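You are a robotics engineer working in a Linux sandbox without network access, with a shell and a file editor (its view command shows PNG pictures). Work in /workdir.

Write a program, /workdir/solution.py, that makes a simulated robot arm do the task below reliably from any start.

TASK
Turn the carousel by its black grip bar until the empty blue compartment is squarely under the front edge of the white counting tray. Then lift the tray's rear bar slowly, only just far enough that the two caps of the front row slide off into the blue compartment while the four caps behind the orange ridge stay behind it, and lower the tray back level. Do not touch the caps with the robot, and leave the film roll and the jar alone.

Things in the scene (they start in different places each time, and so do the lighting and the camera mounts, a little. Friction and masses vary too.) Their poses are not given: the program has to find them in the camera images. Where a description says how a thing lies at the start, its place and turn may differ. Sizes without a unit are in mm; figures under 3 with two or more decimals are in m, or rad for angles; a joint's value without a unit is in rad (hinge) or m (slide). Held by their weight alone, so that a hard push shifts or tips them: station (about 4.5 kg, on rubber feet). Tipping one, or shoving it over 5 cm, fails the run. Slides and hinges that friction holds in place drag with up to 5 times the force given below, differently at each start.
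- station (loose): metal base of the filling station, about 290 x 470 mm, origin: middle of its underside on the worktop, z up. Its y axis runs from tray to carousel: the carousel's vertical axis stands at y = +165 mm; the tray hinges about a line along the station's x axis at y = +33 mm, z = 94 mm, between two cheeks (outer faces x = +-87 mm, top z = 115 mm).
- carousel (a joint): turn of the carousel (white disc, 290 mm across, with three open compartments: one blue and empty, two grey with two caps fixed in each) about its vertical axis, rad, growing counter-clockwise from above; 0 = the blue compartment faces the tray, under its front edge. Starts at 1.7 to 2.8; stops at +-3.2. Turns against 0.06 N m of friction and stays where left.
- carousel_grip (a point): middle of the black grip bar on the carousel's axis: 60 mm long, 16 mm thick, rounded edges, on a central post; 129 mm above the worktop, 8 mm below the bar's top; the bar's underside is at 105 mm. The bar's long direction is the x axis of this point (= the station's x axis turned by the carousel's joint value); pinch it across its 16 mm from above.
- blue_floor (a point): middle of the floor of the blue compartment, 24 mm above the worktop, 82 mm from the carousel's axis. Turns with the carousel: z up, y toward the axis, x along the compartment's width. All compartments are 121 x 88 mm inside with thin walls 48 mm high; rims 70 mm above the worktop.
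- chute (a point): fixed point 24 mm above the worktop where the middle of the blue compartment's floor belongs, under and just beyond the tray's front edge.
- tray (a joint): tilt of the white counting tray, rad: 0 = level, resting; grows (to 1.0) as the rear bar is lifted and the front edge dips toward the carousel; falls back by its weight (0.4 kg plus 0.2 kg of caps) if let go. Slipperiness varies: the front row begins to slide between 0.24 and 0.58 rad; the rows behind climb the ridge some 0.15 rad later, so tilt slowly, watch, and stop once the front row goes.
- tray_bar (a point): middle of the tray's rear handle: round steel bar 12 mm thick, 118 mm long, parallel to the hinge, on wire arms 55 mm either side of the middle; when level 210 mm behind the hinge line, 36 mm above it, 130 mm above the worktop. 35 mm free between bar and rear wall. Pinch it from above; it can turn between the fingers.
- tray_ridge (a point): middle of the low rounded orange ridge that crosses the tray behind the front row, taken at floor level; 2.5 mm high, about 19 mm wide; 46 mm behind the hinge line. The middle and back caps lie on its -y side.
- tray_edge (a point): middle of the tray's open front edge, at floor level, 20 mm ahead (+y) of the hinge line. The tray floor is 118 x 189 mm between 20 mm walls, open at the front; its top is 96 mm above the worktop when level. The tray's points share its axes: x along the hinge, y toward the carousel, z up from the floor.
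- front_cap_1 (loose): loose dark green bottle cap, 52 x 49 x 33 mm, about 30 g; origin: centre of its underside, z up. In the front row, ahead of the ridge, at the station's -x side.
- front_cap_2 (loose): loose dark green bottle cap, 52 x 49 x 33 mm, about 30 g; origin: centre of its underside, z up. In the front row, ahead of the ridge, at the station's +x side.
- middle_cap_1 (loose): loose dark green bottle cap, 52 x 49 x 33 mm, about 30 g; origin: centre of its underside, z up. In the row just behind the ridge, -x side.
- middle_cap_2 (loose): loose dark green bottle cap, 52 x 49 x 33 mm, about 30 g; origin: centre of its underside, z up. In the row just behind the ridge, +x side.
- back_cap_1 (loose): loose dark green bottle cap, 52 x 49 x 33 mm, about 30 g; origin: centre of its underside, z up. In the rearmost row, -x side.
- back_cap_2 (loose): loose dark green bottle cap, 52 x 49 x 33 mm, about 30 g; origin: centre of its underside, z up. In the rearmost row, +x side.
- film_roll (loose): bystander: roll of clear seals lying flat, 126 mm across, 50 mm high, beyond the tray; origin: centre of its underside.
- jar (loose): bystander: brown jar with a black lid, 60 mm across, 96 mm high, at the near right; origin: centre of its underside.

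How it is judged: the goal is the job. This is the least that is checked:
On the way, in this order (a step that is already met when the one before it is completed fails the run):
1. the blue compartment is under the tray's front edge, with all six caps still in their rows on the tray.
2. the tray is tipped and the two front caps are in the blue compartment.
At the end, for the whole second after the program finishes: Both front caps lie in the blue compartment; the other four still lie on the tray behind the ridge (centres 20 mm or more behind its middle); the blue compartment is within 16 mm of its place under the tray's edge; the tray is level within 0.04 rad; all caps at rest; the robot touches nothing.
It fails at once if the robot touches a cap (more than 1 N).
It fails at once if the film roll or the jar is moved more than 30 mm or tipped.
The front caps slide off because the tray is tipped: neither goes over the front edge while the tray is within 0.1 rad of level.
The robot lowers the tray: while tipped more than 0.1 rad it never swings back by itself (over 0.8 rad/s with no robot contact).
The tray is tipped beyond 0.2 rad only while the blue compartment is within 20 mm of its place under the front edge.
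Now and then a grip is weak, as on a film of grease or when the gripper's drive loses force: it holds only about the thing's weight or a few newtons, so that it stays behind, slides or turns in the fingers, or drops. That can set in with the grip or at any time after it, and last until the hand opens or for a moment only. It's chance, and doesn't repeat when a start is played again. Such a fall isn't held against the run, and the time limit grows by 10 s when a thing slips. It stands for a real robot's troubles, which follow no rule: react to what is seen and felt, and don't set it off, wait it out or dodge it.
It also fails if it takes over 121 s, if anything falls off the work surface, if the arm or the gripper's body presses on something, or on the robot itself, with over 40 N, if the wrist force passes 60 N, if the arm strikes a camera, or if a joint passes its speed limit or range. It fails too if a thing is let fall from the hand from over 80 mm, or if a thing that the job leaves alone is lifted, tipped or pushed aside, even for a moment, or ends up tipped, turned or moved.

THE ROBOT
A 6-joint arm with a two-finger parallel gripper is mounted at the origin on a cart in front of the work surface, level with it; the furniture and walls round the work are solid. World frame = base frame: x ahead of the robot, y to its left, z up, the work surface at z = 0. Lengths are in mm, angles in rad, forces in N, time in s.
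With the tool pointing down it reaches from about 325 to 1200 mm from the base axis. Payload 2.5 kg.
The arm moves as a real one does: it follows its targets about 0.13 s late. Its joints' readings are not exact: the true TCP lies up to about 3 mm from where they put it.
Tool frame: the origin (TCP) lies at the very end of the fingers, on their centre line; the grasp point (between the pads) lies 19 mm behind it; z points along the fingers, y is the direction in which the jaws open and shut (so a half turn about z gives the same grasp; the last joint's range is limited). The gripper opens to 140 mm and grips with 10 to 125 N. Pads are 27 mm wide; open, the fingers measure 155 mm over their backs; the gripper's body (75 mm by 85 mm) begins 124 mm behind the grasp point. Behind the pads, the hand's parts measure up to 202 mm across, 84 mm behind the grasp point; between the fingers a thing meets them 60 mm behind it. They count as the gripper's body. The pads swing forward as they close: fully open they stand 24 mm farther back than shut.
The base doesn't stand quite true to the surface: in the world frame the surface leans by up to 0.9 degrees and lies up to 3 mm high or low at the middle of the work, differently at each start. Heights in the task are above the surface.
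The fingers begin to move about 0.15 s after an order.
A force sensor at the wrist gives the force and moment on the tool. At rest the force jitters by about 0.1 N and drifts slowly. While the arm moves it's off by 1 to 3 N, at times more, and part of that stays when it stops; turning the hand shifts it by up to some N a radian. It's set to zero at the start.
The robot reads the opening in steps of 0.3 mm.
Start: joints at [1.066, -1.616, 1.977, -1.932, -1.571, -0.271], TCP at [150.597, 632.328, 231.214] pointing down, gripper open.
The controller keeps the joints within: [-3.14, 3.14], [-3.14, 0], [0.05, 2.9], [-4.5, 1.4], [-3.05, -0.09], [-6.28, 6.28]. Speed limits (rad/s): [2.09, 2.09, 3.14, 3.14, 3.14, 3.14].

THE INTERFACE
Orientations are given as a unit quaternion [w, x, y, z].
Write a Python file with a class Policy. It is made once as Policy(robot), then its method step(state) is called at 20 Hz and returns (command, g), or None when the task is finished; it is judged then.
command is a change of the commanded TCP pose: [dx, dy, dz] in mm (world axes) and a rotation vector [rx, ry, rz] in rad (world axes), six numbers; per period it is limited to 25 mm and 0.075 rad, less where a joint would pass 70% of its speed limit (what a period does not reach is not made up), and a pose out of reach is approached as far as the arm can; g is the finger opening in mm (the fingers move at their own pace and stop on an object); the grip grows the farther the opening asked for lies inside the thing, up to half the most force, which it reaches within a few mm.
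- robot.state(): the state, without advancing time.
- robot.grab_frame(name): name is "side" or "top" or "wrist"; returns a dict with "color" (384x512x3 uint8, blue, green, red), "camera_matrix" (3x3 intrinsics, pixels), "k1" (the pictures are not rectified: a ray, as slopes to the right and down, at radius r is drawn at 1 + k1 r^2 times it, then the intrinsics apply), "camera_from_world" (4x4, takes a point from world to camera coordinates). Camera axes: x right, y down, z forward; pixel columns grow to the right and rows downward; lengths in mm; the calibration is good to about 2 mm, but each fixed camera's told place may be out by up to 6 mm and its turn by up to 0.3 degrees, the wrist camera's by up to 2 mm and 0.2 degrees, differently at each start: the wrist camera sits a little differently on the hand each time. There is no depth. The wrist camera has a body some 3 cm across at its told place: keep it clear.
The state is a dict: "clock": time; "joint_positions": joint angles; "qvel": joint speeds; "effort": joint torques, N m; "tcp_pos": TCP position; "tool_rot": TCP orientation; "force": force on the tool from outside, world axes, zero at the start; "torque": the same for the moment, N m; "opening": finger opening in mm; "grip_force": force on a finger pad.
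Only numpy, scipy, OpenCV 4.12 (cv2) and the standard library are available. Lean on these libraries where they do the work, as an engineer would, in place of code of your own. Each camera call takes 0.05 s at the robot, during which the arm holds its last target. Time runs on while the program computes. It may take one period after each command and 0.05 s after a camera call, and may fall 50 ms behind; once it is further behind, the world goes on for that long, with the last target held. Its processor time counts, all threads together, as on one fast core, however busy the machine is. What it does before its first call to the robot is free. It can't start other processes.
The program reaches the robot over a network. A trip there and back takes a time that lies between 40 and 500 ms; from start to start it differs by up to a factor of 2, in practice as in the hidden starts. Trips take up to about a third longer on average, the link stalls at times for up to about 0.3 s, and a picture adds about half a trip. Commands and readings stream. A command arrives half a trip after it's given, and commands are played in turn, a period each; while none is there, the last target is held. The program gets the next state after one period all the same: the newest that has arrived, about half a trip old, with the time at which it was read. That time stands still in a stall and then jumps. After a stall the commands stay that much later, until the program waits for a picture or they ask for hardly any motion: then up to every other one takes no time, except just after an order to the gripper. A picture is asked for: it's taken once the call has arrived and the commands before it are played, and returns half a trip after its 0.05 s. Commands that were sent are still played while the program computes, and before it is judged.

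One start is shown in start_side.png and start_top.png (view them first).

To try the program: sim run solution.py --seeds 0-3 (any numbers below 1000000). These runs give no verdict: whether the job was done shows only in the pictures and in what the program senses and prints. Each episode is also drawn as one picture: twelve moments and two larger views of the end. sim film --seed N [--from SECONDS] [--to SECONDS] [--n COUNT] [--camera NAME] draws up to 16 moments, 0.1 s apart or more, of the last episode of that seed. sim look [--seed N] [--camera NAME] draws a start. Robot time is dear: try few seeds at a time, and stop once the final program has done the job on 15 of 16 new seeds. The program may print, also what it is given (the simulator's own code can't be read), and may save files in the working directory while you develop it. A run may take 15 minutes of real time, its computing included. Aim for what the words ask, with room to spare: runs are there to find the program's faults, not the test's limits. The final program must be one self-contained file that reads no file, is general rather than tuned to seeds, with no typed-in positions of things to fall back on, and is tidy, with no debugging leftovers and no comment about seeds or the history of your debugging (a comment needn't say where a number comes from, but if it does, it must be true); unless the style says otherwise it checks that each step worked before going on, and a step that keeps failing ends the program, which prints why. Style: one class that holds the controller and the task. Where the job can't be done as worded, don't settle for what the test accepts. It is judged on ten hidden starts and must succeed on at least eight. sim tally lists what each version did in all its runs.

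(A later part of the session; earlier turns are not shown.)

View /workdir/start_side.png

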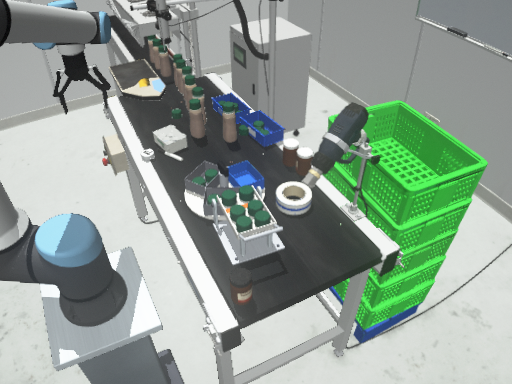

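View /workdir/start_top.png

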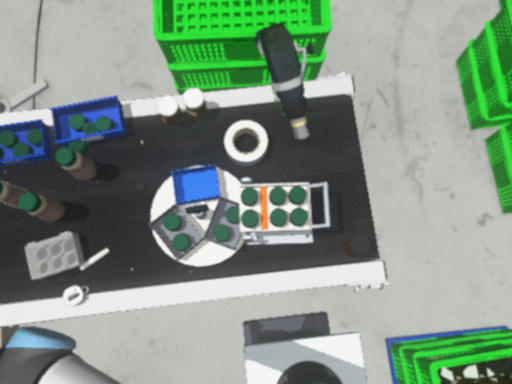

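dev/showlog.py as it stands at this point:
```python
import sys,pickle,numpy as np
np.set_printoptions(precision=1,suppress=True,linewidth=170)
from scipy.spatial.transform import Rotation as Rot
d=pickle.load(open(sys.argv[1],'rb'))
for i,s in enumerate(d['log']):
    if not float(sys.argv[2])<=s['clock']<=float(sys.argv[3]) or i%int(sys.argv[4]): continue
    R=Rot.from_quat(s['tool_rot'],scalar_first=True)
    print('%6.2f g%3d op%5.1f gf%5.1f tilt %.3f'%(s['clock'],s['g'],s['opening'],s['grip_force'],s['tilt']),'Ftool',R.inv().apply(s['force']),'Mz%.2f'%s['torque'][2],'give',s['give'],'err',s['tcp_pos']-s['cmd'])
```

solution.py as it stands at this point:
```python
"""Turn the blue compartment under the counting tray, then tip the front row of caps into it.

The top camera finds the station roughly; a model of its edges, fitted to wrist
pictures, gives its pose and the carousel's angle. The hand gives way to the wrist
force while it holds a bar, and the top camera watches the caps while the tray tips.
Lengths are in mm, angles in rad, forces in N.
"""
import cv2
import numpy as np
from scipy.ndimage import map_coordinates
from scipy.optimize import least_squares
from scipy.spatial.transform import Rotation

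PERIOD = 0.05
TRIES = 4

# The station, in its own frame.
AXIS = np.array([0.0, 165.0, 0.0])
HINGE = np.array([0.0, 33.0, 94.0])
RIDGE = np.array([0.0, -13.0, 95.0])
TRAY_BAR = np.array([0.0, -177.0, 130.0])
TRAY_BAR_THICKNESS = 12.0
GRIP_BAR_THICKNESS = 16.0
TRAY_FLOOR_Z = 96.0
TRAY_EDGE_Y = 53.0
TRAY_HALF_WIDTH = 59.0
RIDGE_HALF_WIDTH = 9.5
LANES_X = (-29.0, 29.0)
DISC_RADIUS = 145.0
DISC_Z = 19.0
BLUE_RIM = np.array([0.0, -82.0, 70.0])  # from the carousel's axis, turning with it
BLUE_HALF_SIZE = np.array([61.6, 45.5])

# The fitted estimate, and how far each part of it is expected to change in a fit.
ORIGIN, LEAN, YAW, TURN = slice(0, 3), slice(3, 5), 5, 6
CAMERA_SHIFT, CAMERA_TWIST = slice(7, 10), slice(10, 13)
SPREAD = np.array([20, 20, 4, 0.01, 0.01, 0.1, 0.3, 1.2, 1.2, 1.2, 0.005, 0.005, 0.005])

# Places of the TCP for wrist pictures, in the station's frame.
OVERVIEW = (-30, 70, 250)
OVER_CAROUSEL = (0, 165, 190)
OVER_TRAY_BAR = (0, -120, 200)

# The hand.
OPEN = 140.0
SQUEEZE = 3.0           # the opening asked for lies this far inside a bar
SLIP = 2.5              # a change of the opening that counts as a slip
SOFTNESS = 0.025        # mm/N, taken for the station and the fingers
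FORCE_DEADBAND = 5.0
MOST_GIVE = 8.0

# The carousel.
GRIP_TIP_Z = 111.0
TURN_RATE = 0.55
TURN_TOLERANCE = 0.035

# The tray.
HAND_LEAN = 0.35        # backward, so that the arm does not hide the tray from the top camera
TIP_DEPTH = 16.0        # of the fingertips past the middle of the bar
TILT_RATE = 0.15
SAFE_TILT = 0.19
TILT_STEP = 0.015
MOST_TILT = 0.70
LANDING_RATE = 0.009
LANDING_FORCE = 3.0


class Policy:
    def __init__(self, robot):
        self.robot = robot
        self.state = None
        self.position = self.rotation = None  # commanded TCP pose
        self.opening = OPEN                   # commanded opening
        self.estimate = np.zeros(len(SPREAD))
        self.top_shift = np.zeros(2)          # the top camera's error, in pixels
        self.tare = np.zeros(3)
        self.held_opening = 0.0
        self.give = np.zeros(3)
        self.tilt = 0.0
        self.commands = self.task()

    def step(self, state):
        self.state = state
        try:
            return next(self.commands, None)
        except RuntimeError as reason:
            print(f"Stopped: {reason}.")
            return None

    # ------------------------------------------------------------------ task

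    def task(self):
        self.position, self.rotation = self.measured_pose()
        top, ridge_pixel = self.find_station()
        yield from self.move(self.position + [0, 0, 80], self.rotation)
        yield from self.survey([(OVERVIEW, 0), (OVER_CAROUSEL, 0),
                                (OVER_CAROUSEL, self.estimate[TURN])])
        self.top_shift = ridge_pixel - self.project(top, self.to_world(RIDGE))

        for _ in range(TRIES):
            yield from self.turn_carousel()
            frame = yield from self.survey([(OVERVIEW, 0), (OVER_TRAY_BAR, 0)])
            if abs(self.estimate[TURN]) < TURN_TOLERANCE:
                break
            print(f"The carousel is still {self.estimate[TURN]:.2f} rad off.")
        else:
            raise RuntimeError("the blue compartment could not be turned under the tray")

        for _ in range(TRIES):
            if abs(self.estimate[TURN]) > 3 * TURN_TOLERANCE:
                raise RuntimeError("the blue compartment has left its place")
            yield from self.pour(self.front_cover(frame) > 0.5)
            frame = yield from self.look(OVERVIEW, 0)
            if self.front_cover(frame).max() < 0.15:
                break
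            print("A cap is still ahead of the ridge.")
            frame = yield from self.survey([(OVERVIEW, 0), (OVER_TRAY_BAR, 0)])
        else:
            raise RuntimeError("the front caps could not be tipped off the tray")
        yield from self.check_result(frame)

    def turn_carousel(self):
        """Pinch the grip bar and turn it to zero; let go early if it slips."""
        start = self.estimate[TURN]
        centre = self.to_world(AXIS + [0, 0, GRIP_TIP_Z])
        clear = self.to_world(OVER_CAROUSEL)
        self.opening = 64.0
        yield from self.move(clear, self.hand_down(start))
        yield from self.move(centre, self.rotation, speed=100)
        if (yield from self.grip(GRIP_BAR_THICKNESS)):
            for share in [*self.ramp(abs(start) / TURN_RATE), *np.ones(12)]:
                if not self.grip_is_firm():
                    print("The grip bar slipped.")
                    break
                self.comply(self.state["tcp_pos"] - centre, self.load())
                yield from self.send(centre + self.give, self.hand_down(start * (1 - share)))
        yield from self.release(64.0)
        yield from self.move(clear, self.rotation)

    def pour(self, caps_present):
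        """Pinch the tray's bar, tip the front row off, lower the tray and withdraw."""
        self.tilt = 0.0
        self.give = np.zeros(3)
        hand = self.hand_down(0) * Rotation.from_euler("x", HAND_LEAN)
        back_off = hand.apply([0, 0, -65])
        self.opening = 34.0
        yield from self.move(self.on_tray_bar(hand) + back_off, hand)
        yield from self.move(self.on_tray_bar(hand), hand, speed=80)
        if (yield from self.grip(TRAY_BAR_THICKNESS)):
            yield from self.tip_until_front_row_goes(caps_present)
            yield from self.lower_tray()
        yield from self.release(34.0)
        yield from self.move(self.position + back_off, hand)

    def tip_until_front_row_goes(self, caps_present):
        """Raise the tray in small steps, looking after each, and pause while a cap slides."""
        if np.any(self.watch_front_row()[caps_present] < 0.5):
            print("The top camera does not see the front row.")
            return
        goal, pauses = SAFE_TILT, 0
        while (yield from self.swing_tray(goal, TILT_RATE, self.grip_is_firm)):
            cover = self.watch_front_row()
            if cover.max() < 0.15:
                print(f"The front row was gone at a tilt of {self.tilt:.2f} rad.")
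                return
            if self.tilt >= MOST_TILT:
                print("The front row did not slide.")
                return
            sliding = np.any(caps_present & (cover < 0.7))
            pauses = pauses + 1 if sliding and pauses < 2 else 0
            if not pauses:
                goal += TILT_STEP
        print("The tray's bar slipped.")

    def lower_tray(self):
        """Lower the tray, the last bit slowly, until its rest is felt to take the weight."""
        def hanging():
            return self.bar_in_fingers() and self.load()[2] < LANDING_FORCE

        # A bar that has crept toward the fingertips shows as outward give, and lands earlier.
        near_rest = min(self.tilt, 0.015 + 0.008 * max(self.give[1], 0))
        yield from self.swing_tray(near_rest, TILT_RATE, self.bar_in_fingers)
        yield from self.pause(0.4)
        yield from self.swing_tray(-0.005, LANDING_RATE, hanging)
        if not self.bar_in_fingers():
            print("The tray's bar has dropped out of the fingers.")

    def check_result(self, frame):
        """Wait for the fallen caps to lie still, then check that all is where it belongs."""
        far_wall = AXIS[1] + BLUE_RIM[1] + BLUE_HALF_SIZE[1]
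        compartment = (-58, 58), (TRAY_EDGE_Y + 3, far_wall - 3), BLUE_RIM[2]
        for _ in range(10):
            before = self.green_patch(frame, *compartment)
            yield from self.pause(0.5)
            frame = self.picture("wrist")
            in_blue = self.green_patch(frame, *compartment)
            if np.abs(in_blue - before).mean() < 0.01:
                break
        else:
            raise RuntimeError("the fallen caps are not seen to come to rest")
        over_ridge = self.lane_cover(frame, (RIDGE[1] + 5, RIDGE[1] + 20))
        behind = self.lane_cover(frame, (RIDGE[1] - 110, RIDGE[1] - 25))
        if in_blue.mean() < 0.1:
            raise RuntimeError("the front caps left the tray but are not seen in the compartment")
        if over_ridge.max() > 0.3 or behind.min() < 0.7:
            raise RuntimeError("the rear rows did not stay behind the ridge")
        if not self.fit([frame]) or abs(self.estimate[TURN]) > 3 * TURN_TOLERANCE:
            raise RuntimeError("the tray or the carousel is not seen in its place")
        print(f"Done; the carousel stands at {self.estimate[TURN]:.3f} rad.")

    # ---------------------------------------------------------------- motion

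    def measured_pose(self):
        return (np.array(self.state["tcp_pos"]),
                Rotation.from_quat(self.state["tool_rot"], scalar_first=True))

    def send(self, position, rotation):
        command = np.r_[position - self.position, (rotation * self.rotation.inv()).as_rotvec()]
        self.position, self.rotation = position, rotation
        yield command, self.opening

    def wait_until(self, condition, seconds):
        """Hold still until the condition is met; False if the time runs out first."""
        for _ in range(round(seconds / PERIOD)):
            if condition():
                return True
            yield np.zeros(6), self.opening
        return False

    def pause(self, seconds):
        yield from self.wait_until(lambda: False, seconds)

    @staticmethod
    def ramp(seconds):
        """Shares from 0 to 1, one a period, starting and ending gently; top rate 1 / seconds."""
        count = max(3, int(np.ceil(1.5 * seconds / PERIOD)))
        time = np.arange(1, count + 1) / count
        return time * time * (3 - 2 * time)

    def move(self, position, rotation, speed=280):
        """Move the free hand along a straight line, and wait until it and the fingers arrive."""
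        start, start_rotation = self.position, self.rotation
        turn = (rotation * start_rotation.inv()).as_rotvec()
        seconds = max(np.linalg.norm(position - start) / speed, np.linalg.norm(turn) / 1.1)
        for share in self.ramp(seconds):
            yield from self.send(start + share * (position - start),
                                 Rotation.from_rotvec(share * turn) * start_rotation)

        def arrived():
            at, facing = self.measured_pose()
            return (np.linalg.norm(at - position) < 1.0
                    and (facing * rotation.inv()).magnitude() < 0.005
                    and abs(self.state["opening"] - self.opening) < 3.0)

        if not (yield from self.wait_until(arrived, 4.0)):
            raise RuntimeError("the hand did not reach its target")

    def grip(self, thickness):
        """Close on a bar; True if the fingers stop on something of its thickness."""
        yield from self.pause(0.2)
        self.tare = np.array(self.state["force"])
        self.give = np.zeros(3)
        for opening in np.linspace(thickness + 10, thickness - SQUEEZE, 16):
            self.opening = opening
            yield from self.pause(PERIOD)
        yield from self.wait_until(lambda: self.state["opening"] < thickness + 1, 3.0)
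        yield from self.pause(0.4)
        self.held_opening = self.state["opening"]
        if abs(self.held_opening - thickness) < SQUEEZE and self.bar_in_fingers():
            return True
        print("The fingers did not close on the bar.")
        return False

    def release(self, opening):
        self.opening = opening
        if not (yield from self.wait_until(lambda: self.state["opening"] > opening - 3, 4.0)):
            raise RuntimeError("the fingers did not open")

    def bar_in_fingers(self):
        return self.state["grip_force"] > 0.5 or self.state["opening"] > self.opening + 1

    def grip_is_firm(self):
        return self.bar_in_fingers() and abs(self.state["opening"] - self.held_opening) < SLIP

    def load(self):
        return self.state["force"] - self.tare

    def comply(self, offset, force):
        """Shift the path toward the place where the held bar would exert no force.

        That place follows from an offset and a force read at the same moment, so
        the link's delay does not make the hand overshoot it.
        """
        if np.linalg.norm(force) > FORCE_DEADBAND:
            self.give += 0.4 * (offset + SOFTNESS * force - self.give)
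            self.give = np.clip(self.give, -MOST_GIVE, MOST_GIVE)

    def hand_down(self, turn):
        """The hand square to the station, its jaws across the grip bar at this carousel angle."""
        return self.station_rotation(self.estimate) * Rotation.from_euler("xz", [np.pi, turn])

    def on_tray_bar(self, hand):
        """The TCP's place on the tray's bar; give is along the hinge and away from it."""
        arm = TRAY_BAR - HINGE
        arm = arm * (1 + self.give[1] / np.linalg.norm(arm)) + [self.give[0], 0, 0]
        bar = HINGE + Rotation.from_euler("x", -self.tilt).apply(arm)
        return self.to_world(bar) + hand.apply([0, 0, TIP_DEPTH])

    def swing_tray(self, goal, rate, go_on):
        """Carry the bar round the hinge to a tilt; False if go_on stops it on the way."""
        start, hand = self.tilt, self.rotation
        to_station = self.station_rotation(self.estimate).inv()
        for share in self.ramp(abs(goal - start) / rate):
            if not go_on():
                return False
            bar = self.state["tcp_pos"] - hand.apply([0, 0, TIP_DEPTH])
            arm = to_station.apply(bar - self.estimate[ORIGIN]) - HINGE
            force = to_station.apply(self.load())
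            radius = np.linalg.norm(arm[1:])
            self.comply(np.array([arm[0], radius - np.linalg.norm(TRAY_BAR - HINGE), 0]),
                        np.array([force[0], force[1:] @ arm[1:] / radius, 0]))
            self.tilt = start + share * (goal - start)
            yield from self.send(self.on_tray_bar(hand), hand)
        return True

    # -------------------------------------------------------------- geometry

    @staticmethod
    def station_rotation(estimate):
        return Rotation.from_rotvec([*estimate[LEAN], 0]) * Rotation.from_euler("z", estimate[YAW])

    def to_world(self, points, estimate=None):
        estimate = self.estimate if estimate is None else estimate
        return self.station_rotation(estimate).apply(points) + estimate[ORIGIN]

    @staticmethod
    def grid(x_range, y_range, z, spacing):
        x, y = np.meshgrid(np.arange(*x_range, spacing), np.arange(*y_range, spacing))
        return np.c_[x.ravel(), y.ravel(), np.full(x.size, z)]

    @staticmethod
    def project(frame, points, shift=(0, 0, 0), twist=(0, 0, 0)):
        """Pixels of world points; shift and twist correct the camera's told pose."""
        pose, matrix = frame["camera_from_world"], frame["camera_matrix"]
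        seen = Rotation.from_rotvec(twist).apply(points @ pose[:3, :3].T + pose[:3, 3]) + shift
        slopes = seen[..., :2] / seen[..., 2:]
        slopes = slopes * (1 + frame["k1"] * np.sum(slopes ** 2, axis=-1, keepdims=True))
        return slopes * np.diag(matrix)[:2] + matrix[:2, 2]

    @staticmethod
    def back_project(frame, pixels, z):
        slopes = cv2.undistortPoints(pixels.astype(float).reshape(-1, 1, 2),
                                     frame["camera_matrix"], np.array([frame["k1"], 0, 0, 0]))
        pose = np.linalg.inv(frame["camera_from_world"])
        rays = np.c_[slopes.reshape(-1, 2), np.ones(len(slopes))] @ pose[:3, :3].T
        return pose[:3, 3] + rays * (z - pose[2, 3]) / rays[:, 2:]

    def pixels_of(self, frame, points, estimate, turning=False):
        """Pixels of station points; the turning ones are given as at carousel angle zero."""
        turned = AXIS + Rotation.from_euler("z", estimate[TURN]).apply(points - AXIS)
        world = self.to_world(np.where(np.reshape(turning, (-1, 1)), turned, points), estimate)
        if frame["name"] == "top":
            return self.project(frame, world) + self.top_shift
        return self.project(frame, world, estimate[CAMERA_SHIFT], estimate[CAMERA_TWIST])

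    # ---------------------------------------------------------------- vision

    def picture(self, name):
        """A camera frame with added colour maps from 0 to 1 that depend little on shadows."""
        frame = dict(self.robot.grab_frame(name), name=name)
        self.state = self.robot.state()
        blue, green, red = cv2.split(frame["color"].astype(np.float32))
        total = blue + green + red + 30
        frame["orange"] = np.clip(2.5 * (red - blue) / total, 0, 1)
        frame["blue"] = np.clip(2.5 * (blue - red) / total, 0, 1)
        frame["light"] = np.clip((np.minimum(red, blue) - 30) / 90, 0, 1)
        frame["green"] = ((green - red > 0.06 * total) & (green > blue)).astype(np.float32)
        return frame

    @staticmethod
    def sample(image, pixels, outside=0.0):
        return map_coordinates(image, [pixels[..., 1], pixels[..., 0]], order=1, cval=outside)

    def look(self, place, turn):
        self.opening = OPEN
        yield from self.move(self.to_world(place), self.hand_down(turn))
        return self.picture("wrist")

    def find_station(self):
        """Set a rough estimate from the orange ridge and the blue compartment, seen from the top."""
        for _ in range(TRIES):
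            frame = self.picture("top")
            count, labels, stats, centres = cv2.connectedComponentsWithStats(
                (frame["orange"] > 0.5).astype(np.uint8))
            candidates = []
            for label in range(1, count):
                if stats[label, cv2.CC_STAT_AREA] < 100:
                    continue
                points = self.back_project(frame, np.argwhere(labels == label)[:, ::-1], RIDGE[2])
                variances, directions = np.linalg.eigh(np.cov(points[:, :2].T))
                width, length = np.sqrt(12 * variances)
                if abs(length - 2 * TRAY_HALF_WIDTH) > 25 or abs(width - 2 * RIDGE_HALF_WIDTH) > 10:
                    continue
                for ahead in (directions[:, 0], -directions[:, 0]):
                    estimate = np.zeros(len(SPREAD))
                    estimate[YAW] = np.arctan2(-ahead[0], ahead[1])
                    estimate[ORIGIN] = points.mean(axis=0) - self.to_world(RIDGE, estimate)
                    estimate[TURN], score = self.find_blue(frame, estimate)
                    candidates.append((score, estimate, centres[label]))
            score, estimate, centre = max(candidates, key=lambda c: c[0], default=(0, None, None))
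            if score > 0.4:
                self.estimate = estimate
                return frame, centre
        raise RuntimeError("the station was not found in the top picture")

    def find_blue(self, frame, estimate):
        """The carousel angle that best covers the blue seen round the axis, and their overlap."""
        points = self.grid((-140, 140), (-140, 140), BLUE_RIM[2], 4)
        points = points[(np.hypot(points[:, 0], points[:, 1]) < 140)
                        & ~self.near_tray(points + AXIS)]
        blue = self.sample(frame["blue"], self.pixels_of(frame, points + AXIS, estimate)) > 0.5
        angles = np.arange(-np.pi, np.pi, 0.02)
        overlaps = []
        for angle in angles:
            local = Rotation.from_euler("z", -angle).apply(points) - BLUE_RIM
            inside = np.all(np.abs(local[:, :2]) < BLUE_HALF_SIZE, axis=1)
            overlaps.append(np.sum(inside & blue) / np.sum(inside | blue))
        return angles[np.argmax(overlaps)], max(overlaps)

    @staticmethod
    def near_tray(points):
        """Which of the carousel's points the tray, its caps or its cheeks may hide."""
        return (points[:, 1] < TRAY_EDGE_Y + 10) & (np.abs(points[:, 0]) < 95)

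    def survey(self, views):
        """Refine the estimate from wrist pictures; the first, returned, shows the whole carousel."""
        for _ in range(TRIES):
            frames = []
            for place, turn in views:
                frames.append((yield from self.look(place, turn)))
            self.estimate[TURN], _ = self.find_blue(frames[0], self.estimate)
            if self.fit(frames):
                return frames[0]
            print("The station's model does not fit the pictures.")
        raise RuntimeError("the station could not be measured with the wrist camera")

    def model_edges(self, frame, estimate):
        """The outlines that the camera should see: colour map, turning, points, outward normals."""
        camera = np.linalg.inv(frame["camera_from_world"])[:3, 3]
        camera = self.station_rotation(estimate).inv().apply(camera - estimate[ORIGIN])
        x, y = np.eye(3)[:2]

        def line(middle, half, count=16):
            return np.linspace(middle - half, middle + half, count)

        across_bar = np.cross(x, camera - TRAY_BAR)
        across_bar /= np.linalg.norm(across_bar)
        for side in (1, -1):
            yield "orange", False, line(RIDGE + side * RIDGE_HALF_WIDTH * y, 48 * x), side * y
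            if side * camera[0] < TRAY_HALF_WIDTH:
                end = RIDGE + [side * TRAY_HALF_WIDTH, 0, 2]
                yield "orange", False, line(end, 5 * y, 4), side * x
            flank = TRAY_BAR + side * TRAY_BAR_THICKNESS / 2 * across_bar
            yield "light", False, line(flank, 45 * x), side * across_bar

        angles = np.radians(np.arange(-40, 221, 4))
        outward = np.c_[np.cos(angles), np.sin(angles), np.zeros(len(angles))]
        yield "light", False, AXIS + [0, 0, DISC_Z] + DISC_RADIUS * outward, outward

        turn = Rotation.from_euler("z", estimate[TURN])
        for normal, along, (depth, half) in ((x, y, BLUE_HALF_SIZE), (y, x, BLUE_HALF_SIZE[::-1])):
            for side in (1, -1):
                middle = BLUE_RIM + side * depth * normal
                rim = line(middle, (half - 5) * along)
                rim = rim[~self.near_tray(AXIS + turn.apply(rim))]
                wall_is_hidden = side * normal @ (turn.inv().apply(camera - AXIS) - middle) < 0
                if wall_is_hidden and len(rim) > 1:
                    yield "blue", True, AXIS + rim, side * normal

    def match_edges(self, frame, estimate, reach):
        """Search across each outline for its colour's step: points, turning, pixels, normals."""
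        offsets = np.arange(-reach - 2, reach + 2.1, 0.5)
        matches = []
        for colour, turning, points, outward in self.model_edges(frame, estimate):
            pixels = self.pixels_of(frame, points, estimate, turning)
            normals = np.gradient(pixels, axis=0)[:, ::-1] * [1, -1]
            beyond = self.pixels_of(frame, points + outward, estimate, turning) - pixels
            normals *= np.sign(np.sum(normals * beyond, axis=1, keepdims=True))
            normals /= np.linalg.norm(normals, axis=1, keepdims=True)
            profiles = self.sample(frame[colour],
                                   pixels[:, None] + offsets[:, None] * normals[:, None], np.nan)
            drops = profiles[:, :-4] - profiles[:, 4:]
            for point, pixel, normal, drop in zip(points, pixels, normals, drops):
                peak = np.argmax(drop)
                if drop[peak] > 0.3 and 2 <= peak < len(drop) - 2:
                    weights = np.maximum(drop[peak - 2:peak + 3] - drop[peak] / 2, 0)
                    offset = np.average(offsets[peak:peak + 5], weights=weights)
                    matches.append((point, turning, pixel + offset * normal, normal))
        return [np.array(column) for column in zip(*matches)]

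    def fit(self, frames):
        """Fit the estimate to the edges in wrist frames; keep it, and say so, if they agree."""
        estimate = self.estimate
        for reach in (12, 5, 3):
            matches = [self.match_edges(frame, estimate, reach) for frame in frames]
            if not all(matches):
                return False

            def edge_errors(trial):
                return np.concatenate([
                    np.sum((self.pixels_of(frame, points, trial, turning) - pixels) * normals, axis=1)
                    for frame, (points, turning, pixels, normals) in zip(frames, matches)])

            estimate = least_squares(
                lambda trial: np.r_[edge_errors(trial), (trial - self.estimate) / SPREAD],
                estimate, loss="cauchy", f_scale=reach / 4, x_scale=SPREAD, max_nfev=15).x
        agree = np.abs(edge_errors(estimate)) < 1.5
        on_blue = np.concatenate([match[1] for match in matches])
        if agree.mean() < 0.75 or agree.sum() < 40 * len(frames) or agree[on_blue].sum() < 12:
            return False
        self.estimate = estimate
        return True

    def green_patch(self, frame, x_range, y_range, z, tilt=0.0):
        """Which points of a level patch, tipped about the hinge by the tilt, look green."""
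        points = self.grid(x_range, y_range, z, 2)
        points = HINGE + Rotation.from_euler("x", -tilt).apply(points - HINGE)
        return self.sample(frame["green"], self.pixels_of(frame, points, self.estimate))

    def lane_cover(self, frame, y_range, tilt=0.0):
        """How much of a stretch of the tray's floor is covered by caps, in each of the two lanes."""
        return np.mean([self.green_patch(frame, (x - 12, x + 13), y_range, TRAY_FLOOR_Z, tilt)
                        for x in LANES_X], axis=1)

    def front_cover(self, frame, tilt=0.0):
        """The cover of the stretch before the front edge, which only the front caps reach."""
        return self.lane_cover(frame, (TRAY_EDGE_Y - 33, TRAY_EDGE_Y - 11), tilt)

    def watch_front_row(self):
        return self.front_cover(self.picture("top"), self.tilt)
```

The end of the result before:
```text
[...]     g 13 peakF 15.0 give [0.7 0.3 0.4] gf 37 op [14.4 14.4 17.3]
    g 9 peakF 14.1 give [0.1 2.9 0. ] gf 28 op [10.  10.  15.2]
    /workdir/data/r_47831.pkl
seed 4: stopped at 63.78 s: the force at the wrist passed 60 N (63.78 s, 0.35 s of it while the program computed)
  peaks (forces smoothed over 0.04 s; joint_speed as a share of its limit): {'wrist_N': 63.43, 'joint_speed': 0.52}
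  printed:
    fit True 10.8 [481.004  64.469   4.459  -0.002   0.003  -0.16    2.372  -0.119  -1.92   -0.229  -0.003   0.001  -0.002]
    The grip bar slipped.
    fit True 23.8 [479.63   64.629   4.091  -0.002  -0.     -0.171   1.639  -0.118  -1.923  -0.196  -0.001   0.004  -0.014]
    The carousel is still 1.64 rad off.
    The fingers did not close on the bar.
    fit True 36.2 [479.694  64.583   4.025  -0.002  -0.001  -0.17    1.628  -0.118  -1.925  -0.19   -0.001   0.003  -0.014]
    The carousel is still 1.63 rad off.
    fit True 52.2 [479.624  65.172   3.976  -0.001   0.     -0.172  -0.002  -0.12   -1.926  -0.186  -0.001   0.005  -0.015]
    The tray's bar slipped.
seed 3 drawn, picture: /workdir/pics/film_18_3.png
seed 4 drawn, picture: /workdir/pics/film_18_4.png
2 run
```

```bash
cd /workdir; sim film --seed 4 --from 60.4 --to 63.8 --n 12 --camera wrist; python3 dev/showlog.py data/r_47831.pkl 52.5 57.5 2
```

```text
picture: /workdir/pics/part_0_4.png
 52.59 g  9 op 10.0 gf 28.5 tilt 0.192 Ftool [0.3 2.7 1.9] Mz0.12 give [0.  1.4 0. ] err [ 0.1 -1.7 -4.3]
 53.12 g  9 op 10.0 gf 28.5 tilt 0.203 Ftool [0.9 4.  1.8] Mz0.09 give [0.  1.4 0. ] err [ 0.1 -1.2 -2.6]
 53.23 g  9 op 10.0 gf 28.5 tilt 0.207 Ftool [1.  3.9 2. ] Mz0.09 give [0.  1.4 0. ] err [ 0.1 -1.6 -3.5]
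 53.73 g  9 op 10.0 gf 28.5 tilt 0.218 Ftool [0.7 4.1 1.5] Mz0.10 give [0.  1.4 0. ] err [ 0.1 -1.3 -2.6]
 53.83 g  9 op 10.0 gf 28.5 tilt 0.222 Ftool [0.9 4.  1.4] Mz0.10 give [0.  1.4 0. ] err [ 0.2 -1.6 -3.5]
 54.34 g  9 op 10.0 gf 28.5 tilt 0.233 Ftool [0.8 4.2 1.2] Mz0.12 give [0.  1.4 0. ] err [ 0.1 -1.3 -2.5]
 54.43 g  9 op 10.0 gf 28.5 tilt 0.237 Ftool [0.8 4.4 1.2] Mz0.11 give [0.  1.4 0. ] err [ 0.2 -1.7 -3.5]
 54.94 g  9 op 10.0 gf 28.5 tilt 0.248 Ftool [0.6 4.8 0.9] Mz0.13 give [0.  1.4 0. ] err [ 0.2 -1.4 -2.5]
 55.04 g  9 op 10.0 gf 28.5 tilt 0.250 Ftool [0.5 4.7 1. ] Mz0.12 give [0.  1.4 0. ] err [ 0.2 -1.6 -2.9]
 55.56 g  9 op 40.1 gf  0.0 tilt 0.247 Ftool [0.  0.4 0.1] Mz-0.01 give [0.  1.4 0. ] err [0.  0.2 0.6]
 55.65 g  9 op 40.1 gf  0.0 tilt 0.242 Ftool [-0.2  0.3  0.3] Mz-0.01 give [0.  1.4 0. ] err [-0.   0.6  1.5]
 55.74 g  9 op 40.1 gf  0.0 tilt 0.235 Ftool [-0.   0.3  0. ] Mz-0.01 give [0.  1.4 0. ] err [-0.1  1.2  2.9]
 55.86 g  9 op 40.1 gf  0.0 tilt 0.227 Ftool [-0.1  0.3  0.2] Mz-0.02 give [0.  1.4 0. ] err [-0.1  1.9  4.5]
 55.94 g  9 op 40.1 gf  0.0 tilt 0.216 Ftool [0.2 0.2 0. ] Mz-0.01 give [0.  1.4 0. ] err [-0.2  2.5  6.2]
 56.06 g  9 op 40.1 gf  0.0 tilt 0.205 Ftool [0.2 0.3 0.1] Mz-0.01 give [0.  1.4 0. ] err [-0.2  3.   7.6]
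 56.14 g  9 op 34.1 gf  0.0 tilt 0.192 Ftool [-0.   0.2  0.3] Mz-0.01 give [0.  1.4 0. ] err [-0.2  3.6  9.1]
 56.26 g  9 op  9.5 gf  0.0 tilt 0.185 Ftool [ 0.5 -0.   0.1] Mz-0.01 give [0.  1.4 0. ] err [-0.2  3.3  8.5]
 56.35 g  9 op  8.9 gf  0.0 tilt 0.185 Ftool [-0.3  0.2 -0.6] Mz-0.02 give [0.  1.4 0. ] err [-0.2  2.5  6.7]
 56.45 g  9 op  8.9 gf  0.0 tilt 0.185 Ftool [ 0.  -0.3 -0.1] Mz-0.01 give [0.  1.4 0. ] err [-0.1  1.7  4.5]
 56.54 g  9 op  8.9 gf  0.0 tilt 0.185 Ftool [-0.3 -0.2  0.1] Mz-0.02 give [0.  1.4 0. ] err [-0.   0.8  2.2]
 56.64 g 34 op  8.9 gf  0.0 tilt 0.185 Ftool [0.1 0.1 0.1] Mz-0.01 give [0.  1.4 0. ] err [-0.   0.2  0.5]
 56.75 g 34 op  8.9 gf  0.0 tilt 0.185 Ftool [ 0.2  0.2 -0.1] Mz-0.01 give [0.  1.4 0. ] err [-0.   0.1  0.1]
 56.84 g 34 op  8.9 gf  0.0 tilt 0.185 Ftool [ 0.3 -0.   0.1] Mz-0.02 give [0.  1.4 0. ] err [0. 0. 0.]
 56.96 g 34 op  8.9 gf  0.0 tilt 0.185 Ftool [ 0.2  0.1 -0.1] Mz-0.02 give [0.  1.4 0. ] err [ 0. -0.  0.]
 57.05 g 34 op  8.9 gf  0.0 tilt 0.185 Ftool [ 0.1  0.1 -0.2] Mz-0.01 give [0.  1.4 0. ] err [ 0. -0.  0.]
 57.14 g 34 op 27.1 gf  0.0 tilt 0.185 Ftool [ 0.2 -0.1 -0.3] Mz-0.01 give [0.  1.4 0. ] err [ 0. -0.  0.]
 57.26 g 34 op 33.9 gf  0.0 tilt 0.185 Ftool [ 0.2  0.  -0.2] Mz-0.01 give [0.  1.4 0. ] err [  0.1   4.5 -12.1]
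 57.35 g 34 op 33.9 gf  0.0 tilt 0.185 Ftool [0.  0.1 0. ] Mz-0.01 give [0.  1.4 0. ] err [  0.4  13.8 -36.9]
 57.46 g 34 op 33.9 gf  0.0 tilt 0.185 Ftool [ 0.2  0.2 -0.1] Mz-0.01 give [0.  1.4 0. ] err [  0.5  21.5 -57.5]
```

View /workdir/pics/part_0_4.png

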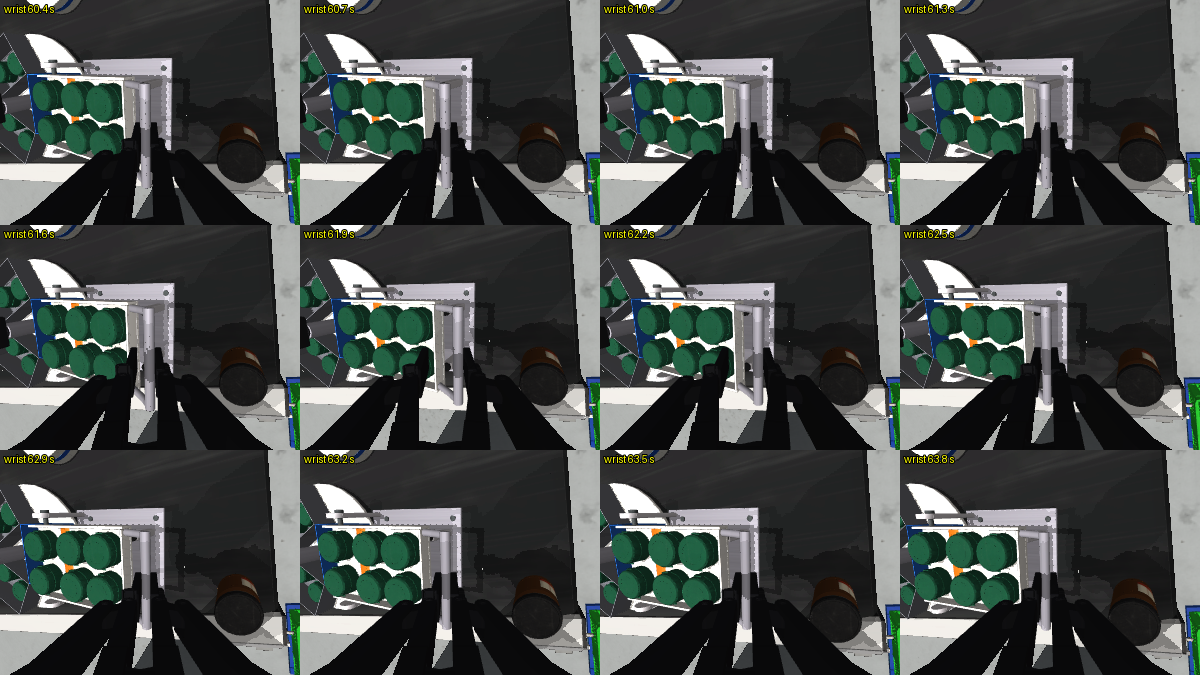

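```bash
cd /workdir; python3 - <<'E'
s=open('solution.py').read()
old=s[s.index('        def hanging():'):s.index('        yield from self.pause(0.4)\n        yield from self.swing_tray(-0.005')]
s=s.replace(old,'''        def hanging():
            return self.bar_in_fingers() and self.load()[2] < LANDING_FORCE

        def clear_of_rest():
            # The bar lands early if it has slid toward the fingertips, which shows as
            # outward give, or has pushed the fingers apart.
            slid = max(self.give[1], 0)
            spread = max(self.state["opening"] - self.held_opening, 0)
            landing = LANDING_TILT + min(0.008 * slid + 0.005 * spread, 0.08)
            return self.bar_in_fingers() and self.tilt > landing

        yield from self.swing_tray(LANDING_TILT, TILT_RATE, clear_of_rest)
''')
s=s.replace("LANDING_RATE = 0.009\n","LANDING_TILT = 0.015\nLANDING_RATE = 0.009\n")
open('solution.py','w').write(s)
E
cat solution.py dev/logtail.py > dev/logged.py
cat dev/logged.py > dev/fault.py; cat >> dev/fault.py <<'E'
_Q=Policy
class Policy(_Q):
    n2=0
    def step(s,st):
        r=super().step(st)
        if r is None: return r
        c,g=r
        if g==9 and (s.tilt>0.24 or s.n2):
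            s.n2+=1
            if s.n2<9: g=40 if s.estimate[0]<500 else 26
        return c,g
E
sim run dev/fault.py --seeds 4-5
```

```text
seed 4: stopped at 38.46 s: the force at the wrist passed 60 N (38.46 s, 0.19 s of it while the program computed)
  peaks (forces smoothed over 0.04 s; joint_speed as a share of its limit): {'wrist_N': 60.3, 'joint_speed': 0.52}
  printed:
    fit True 10.8 [481.004  64.469   4.459  -0.002   0.003  -0.16    2.372  -0.119  -1.92   -0.229  -0.003   0.001  -0.002]
    fit True 26.8 [479.821  65.592   4.054   0.      0.002  -0.174   0.004  -0.122  -1.924  -0.193  -0.002   0.006  -0.015]
    The tray's bar slipped.
seed 5: ran (73.28 s, 0.36 s of it while the program computed)
  peaks (forces smoothed over 0.04 s; joint_speed as a share of its limit): {'wrist_N': 32.29, 'joint_speed': 0.45}
  printed:
    fit True 10.3 [518.35   61.426   0.788   0.012  -0.005  -0.078   1.763  -0.074  -2.236  -0.151  -0.      0.003   0.001]
    fit True 25.2 [517.108  61.898   0.28    0.014  -0.006  -0.09    0.006  -0.075  -2.242  -0.106   0.001   0.006  -0.011]
    The tray's bar slipped.
    A cap is still ahead of the ridge.
    fit True 44.3 [517.98   66.009   0.371   0.016  -0.008  -0.086   0.006  -0.089  -2.242  -0.115   0.001   0.007  -0.01 ]
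    The front row was gone at a tilt of 0.37 rad.
    inblue 0.340 change 0.0027
    fit True 71.8 [518.298  66.457   1.7     0.012  -0.005  -0.087   0.002  -0.093  -2.219  -0.213   0.001   0.008  -0.01 ]
    Done; the carousel stands at 0.002 rad.
    0.000:1.0/1.0 0.190:1.0/1.0 0.295:1.0/1.0 0.310:1.0/1.0 0.325:1.0/1.0 0.340:1.0/1.0 0.355:1.0/1.0 0.370:0.0/0.0
    g 13 peakF 14.2 give [1.4 0.6 0.3] gf 38 op [14.4 14.4 16.3]
    g 9 peakF 21.3 give [0.9 2.5 0. ] gf 29 op [10. 10. 26.]
    /workdir/data/r_51587.pkl
seed 4 drawn, picture: /workdir/pics/film_20_4.png
seed 5 drawn, picture: /workdir/pics/film_20_5.png
2 run
```

```bash
cd /workdir; python3 dev/showlog.py data/r_51587.pkl 33.2 39.5 1 | cut -c1-130; sim film --seed 4 --from 35.6 --to 38.5 --n 12 --camera side
```

```text
 33.21 g  9 op 10.0 gf 28.8 tilt 0.213 Ftool [1.4 4.  1.1] Mz0.12 give [0.1 0.7 0. ] err [-0.  -0.9 -1.6]
 33.26 g  9 op 10.0 gf 28.8 tilt 0.218 Ftool [1.3 3.9 1.3] Mz0.12 give [0.1 0.7 0. ] err [-0.1 -1.2 -2.6]
 33.31 g  9 op 10.0 gf 28.8 tilt 0.220 Ftool [1.3 4.  1.2] Mz0.11 give [0.1 0.7 0. ] err [-0.1 -1.4 -3.1]
 33.37 g  9 op 10.0 gf 28.8 tilt 0.222 Ftool [1.5 4.1 1.3] Mz0.11 give [0.1 0.7 0. ] err [-0.1 -1.6 -3.5]
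 33.88 g  9 op 10.0 gf 28.8 tilt 0.228 Ftool [1.1 4.5 0.9] Mz0.14 give [0.1 0.7 0. ] err [-0.  -0.9 -1.6]
 33.92 g  9 op 10.0 gf 28.8 tilt 0.233 Ftool [1.2 4.4 1. ] Mz0.13 give [0.1 0.7 0. ] err [-0.1 -1.3 -2.6]
 33.94 g  9 op 10.0 gf 28.8 tilt 0.235 Ftool [1.2 4.3 0.7] Mz0.13 give [0.1 0.7 0. ] err [-0.1 -1.5 -3. ]
 33.94 g  9 op 10.0 gf 28.8 tilt 0.237 Ftool [1.2 4.3 0.7] Mz0.13 give [0.1 0.7 0. ] err [-0.1 -1.7 -3.5]
 34.63 g  9 op 10.0 gf 28.7 tilt 0.243 Ftool [0.8 4.7 0.7] Mz0.16 give [0.1 0.7 0. ] err [-0.  -1.  -1.6]
 34.70 g  9 op 10.0 gf 28.7 tilt 0.248 Ftool [0.9 4.6 0.6] Mz0.15 give [0.1 0.7 0. ] err [-0.  -1.4 -2.5]
 34.74 g  9 op 10.0 gf 28.7 tilt 0.250 Ftool [0.9 4.8 0.6] Mz0.16 give [0.1 0.7 0. ] err [-0.1 -1.6 -3. ]
 34.79 g  9 op 10.0 gf 28.7 tilt 0.250 Ftool [0.8 4.7 0.7] Mz0.16 give [0.1 0.7 0. ] err [-0.1 -1.5 -2.9]
 35.31 g  9 op 26.0 gf  1.0 tilt 0.249 Ftool [1.  2.5 1.1] Mz-0.04 give [0.1 0.7 0. ] err [-0.  -0.   0.1]
 35.36 g  9 op 26.0 gf  1.0 tilt 0.247 Ftool [1.  2.6 1.1] Mz-0.04 give [0.1 0.7 0. ] err [-0.   0.1  0.4]
 35.41 g  9 op 26.0 gf  1.0 tilt 0.245 Ftool [1.  2.2 1.1] Mz-0.04 give [0.1 0.7 0. ] err [0.  0.3 0.8]
 35.44 g  9 op 26.0 gf  1.0 tilt 0.243 Ftool [0.9 2.5 1.1] Mz-0.04 give [0.1 0.7 0. ] err [0.  0.5 1.3]
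 35.51 g  9 op 26.0 gf  1.0 tilt 0.240 Ftool [1.  2.6 1. ] Mz-0.05 give [0.1 0.7 0. ] err [0.  0.8 1.9]
 35.57 g  9 op 26.0 gf  1.0 tilt 0.236 Ftool [0.7 2.7 1. ] Mz-0.04 give [0.1 0.7 0. ] err [0.1 1.  2.6]
 35.61 g  9 op 26.0 gf  1.0 tilt 0.233 Ftool [0.9 2.5 1. ] Mz-0.04 give [0.1 0.7 0. ] err [0.1 1.3 3.4]
 35.65 g  9 op 26.0 gf  0.8 tilt 0.228 Ftool [0.7 2.4 0.7] Mz-0.03 give [0.1 0.7 0. ] err [0.1 1.6 4.2]
 35.70 g  9 op 26.0 gf  0.8 tilt 0.224 Ftool [0.6 2.3 0.4] Mz-0.02 give [0.1 0.7 0. ] err [0.2 1.9 5. ]
 35.75 g  9 op 26.0 gf  0.9 tilt 0.219 Ftool [0.6 2.2 0.6] Mz-0.01 give [0.1 0.7 0. ] err [0.2 2.2 5.8]
 35.80 g  9 op 26.0 gf  0.8 tilt 0.213 Ftool [0.7 2.1 0.7] Mz-0.00 give [0.1 0.7 0. ] err [0.2 2.6 6.6]
 35.84 g  9 op 26.0 gf  0.8 tilt 0.208 Ftool [0.7 2.2 0.4] Mz-0.01 give [0.1 0.7 0. ] err [0.2 2.9 7.5]
 35.88 g  9 op 26.0 gf  0.7 tilt 0.202 Ftool [0.4 1.9 0.7] Mz-0.01 give [0.1 0.7 0. ] err [0.3 3.2 8.3]
 35.96 g  9 op 23.8 gf  7.6 tilt 0.195 Ftool [-0.5 16.4 -7.8] Mz0.16 give [0.1 0.9 0. ] err [0.3 3.5 8.6]
 36.02 g  9 op 11.1 gf 10.5 tilt 0.189 Ftool [  0.1  17.3 -12.3] Mz0.18 give [0.4 2.  0. ] err [0.7 2.5 9.7]
 36.06 g  9 op 10.0 gf 26.4 tilt 0.182 Ftool [ 2.9 13.3 -8.4] Mz-0.10 give [0.6 2.2 0. ] err [ 0.6  3.8 10.3]
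 36.10 g  9 op 10.0 gf 26.6 tilt 0.176 Ftool [ 2.4 12.  -7.6] Mz-0.02 give [0.8 2.4 0. ] err [ 0.5  4.2 10.9]
 36.15 g  9 op 10.0 gf 26.6 tilt 0.169 Ftool [ 2.3 11.7 -7.6] Mz-0.03 give [0.8 2.5 0. ] err [ 0.4  4.4 11.4]
 36.22 g  9 op 10.0 gf 26.5 tilt 0.162 Ftool [ 2.4 11.8 -8. ] Mz-0.04 give [0.9 2.5 0. ] err [ 0.4  4.5 11.5]
 36.23 g  9 op 10.0 gf 26.5 tilt 0.154 Ftool [ 2.5 11.6 -7.9] Mz-0.04 give [0.9 2.5 0. ] err [ 0.4  4.8 12.7]
 36.28 g  9 op 10.0 gf 26.5 tilt 0.147 Ftool [ 2.1 11.1 -7.8] Mz-0.04 give [0.9 2.5 0. ] err [ 0.3  4.9 13.1]
 36.35 g  9 op 10.0 gf 26.4 tilt 0.140 Ftool [ 2.4  9.8 -6.3] Mz-0.08 give [0.9 2.5 0. ] err [ 0.3  4.8 13.1]
 36.39 g  9 op 10.0 gf 26.2 tilt 0.133 Ftool [ 3.3  6.5 -4.2] Mz-0.11 give [0.9 2.5 0. ] err [ 0.3  4.7 13.6]
 36.45 g  9 op 10.0 gf 26.1 tilt 0.125 Ftool [ 3.1  2.9 -1.6] Mz-0.12 give [0.9 2.5 0. ] err [ 0.3  4.5 13.6]
 36.48 g  9 op 10.0 gf 26.0 tilt 0.118 Ftool [ 3.   1.6 -0.1] Mz-0.10 give [0.9 2.5 0. ] err [ 0.3  4.6 14.3]
 36.56 g  9 op 10.0 gf 26.0 tilt 0.111 Ftool [ 2.3 -0.3  0.6] Mz-0.04 give [0.9 2.5 0. ] err [ 0.3  4.3 13.7]
 36.59 g  9 op 10.0 gf 26.0 tilt 0.103 Ftool [ 2.  -0.1 -0.1] Mz-0.03 give [0.9 2.5 0. ] err [ 0.3  4.4 14.2]
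 36.65 g  9 op 10.0 gf 25.9 tilt 0.096 Ftool [ 1.7 -0.7  1.3] Mz-0.00 give [0.9 2.5 0. ] err [ 0.3  4.2 14. ]
 36.70 g  9 op 10.0 gf 25.9 tilt 0.089 Ftool [ 1.6 -1.1  1.5] Mz0.02 give [0.9 2.5 0. ] err [ 0.3  4.1 14. ]
 36.76 g  9 op 10.0 gf 25.9 tilt 0.083 Ftool [ 1.2 -0.4  1. ] Mz0.04 give [0.9 2.5 0. ] err [ 0.3  4.  13.6]
 36.80 g  9 op 10.0 gf 25.9 tilt 0.076 Ftool [ 1.4 -0.5  1.3] Mz0.03 give [0.9 2.5 0. ] err [ 0.3  3.9 13.7]
 36.83 g  9 op 10.0 gf 25.9 tilt 0.070 Ftool [ 1.2 -0.3  1.4] Mz0.05 give [0.9 2.5 0. ] err [ 0.3  4.  14.1]
 36.90 g  9 op 10.0 gf 25.9 tilt 0.063 Ftool [ 1.3 -1.5  1.4] Mz0.03 give [0.9 2.5 0. ] err [ 0.3  3.7 13.4]
 36.96 g  9 op 10.0 gf 25.8 tilt 0.057 Ftool [ 1.7 -1.9  2.1] Mz0.02 give [0.9 2.5 0. ] err [ 0.2  3.5 12.8]
 37.01 g  9 op 10.0 gf 25.8 tilt 0.052 Ftool [ 1.8 -2.2  1.8] Mz0.03 give [0.9 2.5 0. ] err [ 0.2  3.3 12.5]
 37.06 g  9 op 10.0 gf 25.8 tilt 0.046 Ftool [ 1.7 -1.5  2.1] Mz0.03 give [0.9 2.5 0. ] err [ 0.2  3.2 12.2]
 37.11 g  9 op 10.0 gf 25.7 tilt 0.041 Ftool [ 1.9 -2.1  2.3] Mz0.01 give [0.9 2.5 0. ] err [ 0.2  3.  11.7]
 37.16 g  9 op 10.0 gf 25.7 tilt 0.037 Ftool [ 1.9 -2.2  2.4] Mz-0.00 give [0.9 2.5 0. ] err [ 0.2  2.9 11.3]
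 37.19 g  9 op 10.0 gf 25.7 tilt 0.032 Ftool [ 1.8 -2.8  2.1] Mz-0.01 give [0.9 2.5 0. ] err [ 0.2  2.9 11.3]
 37.19 g  9 op 10.0 gf 25.7 tilt 0.032 Ftool [ 1.8 -2.8  2.1] Mz-0.01 give [0.9 2.5 0. ] err [ 0.2  2.9 11.3]
 37.19 g  9 op 10.0 gf 25.7 tilt 0.032 Ftool [ 1.8 -2.8  2.1] Mz-0.01 give [0.9 2.5 0. ] err [ 0.2  2.9 11.3]
 37.19 g  9 op 10.0 gf 25.7 tilt 0.032 Ftool [ 1.8 -2.8  2.1] Mz-0.01 give [0.9 2.5 0. ] err [ 0.2  2.9 11.3]
 37.19 g  9 op 10.0 gf 25.7 tilt 0.032 Ftool [ 1.8 -2.8  2.1] Mz-0.01 give [0.9 2.5 0. ] err [ 0.2  2.9 11.3]
 37.47 g  9 op 10.0 gf 25.6 tilt 0.032 Ftool [ 2.5 -3.6  2.8] Mz-0.08 give [0.9 2.5 0. ] err [0.  1.4 4.2]
 37.51 g  9 op 10.0 gf 25.6 tilt 0.032 Ftool [ 2.8 -3.1  2.8] Mz-0.09 give [0.9 2.5 0. ] err [0.  1.2 3.6]
 37.56 g  9 op 10.0 gf 25.6 tilt 0.032 Ftool [ 2.9 -3.1  2.9] Mz-0.11 give [0.9 2.5 0. ] err [0.  1.2 3.2]
 37.59 g  9 op 10.0 gf 25.6 tilt 0.032 Ftool [ 2.5 -3.7  3.2] Mz-0.11 give [0.9 2.5 0. ] err [0.  1.1 3. ]
 37.67 g  9 op 10.0 gf 25.6 tilt 0.032 Ftool [ 2.1 -4.5  3.1] Mz-0.05 give [0.9 2.2 0. ] err [0.  0.8 2.6]
 37.71 g  9 op 10.0 gf 25.5 tilt 0.032 Ftool [ 2.3 -4.4  2.9] Mz-0.05 give [0.9 2.1 0. ] err [-0.   0.5  2. ]
 37.76 g 34 op 10.0 gf 26.7 tilt 0.032 Ftool [ -1.8 -10.   -9.6] Mz0.48 give [0.9 2.1 0. ] err [0.  0.3 1.3]
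 37.81 g 34 op 10.0 gf 27.5 tilt 0.032 Ftool [ -6.8 -15.7 -18.3] Mz1.15 give [0.9 2.1 0. ] err [0.2 0.2 1.1]
 37.83 g 34 op 10.0 gf 27.7 tilt 0.032 Ftool [ -8.  -16.9 -20.2] Mz1.31 give [0.9 2.1 0. ] err [0.2 0.1 1. ]
 37.89 g 34 op 10.0 gf 27.9 tilt 0.032 Ftool [ -9.4 -18.4 -22.3] Mz1.50 give [0.9 2.1 0. ] err [0.3 0.1 1. ]
 37.96 g 34 op 10.0 gf 27.9 tilt 0.032 Ftool [ -9.9 -19.1 -23.1] Mz1.56 give [0.9 2.1 0. ] err [0.3 0.1 0.9]
 38.01 g 34 op 10.0 gf 28.0 tilt 0.032 Ftool [-10.1 -19.  -23.4] Mz1.60 give [0.9 2.1 0. ] err [0.3 0.1 0.9]
 38.06 g 34 op 10.0 gf 28.0 tilt 0.032 Ftool [-10.4 -18.7 -23.7] Mz1.63 give [0.9 2.1 0. ] err [0.3 0.1 0.9]
 38.11 g 34 op 10.0 gf 28.0 tilt 0.032 Ftool [-10.6 -17.9 -24.3] Mz1.67 give [0.9 2.1 0. ] err [0.3 0.2 0.9]
 38.16 g 34 op 10.0 gf 28.0 tilt 0.032 Ftool [-11.1 -17.4 -24.8] Mz1.70 give [0.9 2.1 0. ] err [0.3 0.2 0.9]
 38.22 g 34 op 10.0 gf 28.0 tilt 0.032 Ftool [-11.1 -17.  -25. ] Mz1.71 give [0.9 2.1 0. ] err [0.3 0.2 0.9]
 38.25 g 34 op 16.0 gf  0.0 tilt 0.032 Ftool [ 0.4  1.2 -0.8] Mz-0.00 give [0.9 2.1 0. ] err [0.3 0.1 0.7]
 38.31 g 34 op 30.4 gf  0.0 tilt 0.032 Ftool [0.6 0.7 0. ] Mz-0.00 give [0.9 2.1 0. ] err [ 0.1 -0.   0.2]
 38.36 g 34 op 33.9 gf  0.0 tilt 0.032 Ftool [ 0.8  0.5 -0.1] Mz-0.01 give [0.9 2.1 0. ] err [ 0.2  1.3 -3.3]
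 38.39 g 34 op 33.9 gf  0.0 tilt 0.032 Ftool [ 0.5  0.6 -0.1] Mz-0.01 give [0.9 2.1 0. ] err [  0.5   4.5 -12. ]
 38.46 g 34 op 33.9 gf  0.0 tilt 0.032 Ftool [ 0.6  0.5 -0.3] Mz-0.01 give [0.9 2.1 0. ] err [  0.9   9.1 -23.9]
 38.49 g 34 op 33.9 gf  0.0 tilt 0.032 Ftool [ 0.5  0.6 -0.4] Mz-0.01 give [0.9 2.1 0. ] err [  1.4  13.9 -36.8]
 38.56 g 34 op 33.9 gf  0.0 tilt 0.032 Ftool [ 0.5  0.6 -0.3] Mz-0.01 give [0.9 2.1 0. ] err [  1.9  18.5 -48.7]
 38.61 g 34 op 33.9 gf  0.0 tilt 0.032 Ftool [ 0.6  0.7 -0.2] Mz-0.02 give [0.9 2.1 0. ] err [  2.2  21.8 -57.4]
 38.64 g 34 op 33.9 gf  0.0 tilt 0.032 Ftool [ 0.5  0.5 -0.3] Mz-0.01 give [0.9 2.1 0. ] err [  2.3  23.1 -60.8]
 38.70 g 34 op 33.9 gf  0.0 tilt 0.032 Ftool [ 0.8  0.6 -0.1] Mz-0.02 give [0.9 2.1 0. ] err [  2.3  23.  -60.7]
 38.74 g 34 op 33.9 gf  0.0 tilt 0.032 Ftool [0.5 0.6 1.1] Mz-0.02 give [0.9 2.1 0. ] err [  2.2  22.9 -60.4]
 38.81 g 34 op 33.9 gf  0.0 tilt 0.032 Ftool [-0.1  0.6  2.4] Mz0.00 give [0.9 2.1 0. ] err [  1.8  21.7 -56.9]
 38.84 g 34 op 33.9 gf  0.0 tilt 0.032 Ftool [-0.4  1.   2.3] Mz-0.00 give [0.9 2.1 0. ] err [  1.6  20.3 -53. ]
 38.91 g 34 op 33.9 gf  0.0 tilt 0.032 Ftool [0.2 0.7 1. ] Mz0.00 give [0.9 2.1 0. ] err [  1.3  15.7 -41. ]
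 38.93 g 34 op 33.9 gf  0.0 tilt 0.032 Ftool [0.5 1.4 0.3] Mz-0.01 give [0.9 2.1 0. ] err [  1.1  13.6 -35.6]
 38.99 g 34 op 33.9 gf  0.0 tilt 0.032 Ftool [ 0.7  0.1 -0.8] Mz-0.01 give [0.9 2.1 0. ] err [  1.    8.4 -22.5]
 39.06 g 34 op 33.9 gf  0.0 tilt 0.032 Ftool [ 0.9  0.4 -2.5] Mz-0.02 give [0.9 2.1 0. ] err [  0.8   3.5 -10.1]
 39.11 g 34 op 33.9 gf  0.0 tilt 0.032 Ftool [ 0.4  1.1 -3.2] Mz-0.02 give [0.9 2.1 0. ] err [ 0.8  1.3 -4.6]
 39.16 g 34 op 33.9 gf  0.0 tilt 0.032 Ftool [ 0.3  0.9 -1.8] Mz-0.02 give [0.9 2.1 0. ] err [ 0.5  0.4 -1.9]
 39.20 g140 op 33.9 gf  0.0 tilt 0.032 Ftool [ 0.4  0.4 -1. ] Mz-0.02 give [0.9 2.1 0. ] err [ 0.4 -0.8 -1.1]
 39.26 g140 op 33.9 gf  0.0 tilt 0.032 Ftool [ 0.8  0.6 -0.5] Mz-0.01 give [0.9 2.1 0. ] err [ 0.3 -3.4 -1.2]
 39.31 g140 op 33.9 gf  0.0 tilt 0.032 Ftool [ 0.6  0.5 -0.1] Mz-0.02 give [0.9 2.1 0. ] err [ 0.3 -7.5 -2.1]
 39.36 g140 op 33.9 gf  0.0 tilt 0.032 Ftool [ 0.4  0.4 -0.1] Mz-0.01 give [0.9 2.1 0. ] err [  0.5 -12.9  -3.5]
 39.41 g140 op 33.9 gf  0.0 tilt 0.032 Ftool [ 0.5  0.4 -0.2] Mz-0.01 give [0.9 2.1 0. ] err [  0.6 -19.7  -5.2]
 39.46 g140 op 33.9 gf  0.0 tilt 0.032 Ftool [ 0.5  0.6 -0.1] Mz-0.01 give [0.9 2.1 0. ] err [  0.8 -27.6  -7.4]
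picture: /workdir/pics/part_1_4.png
```

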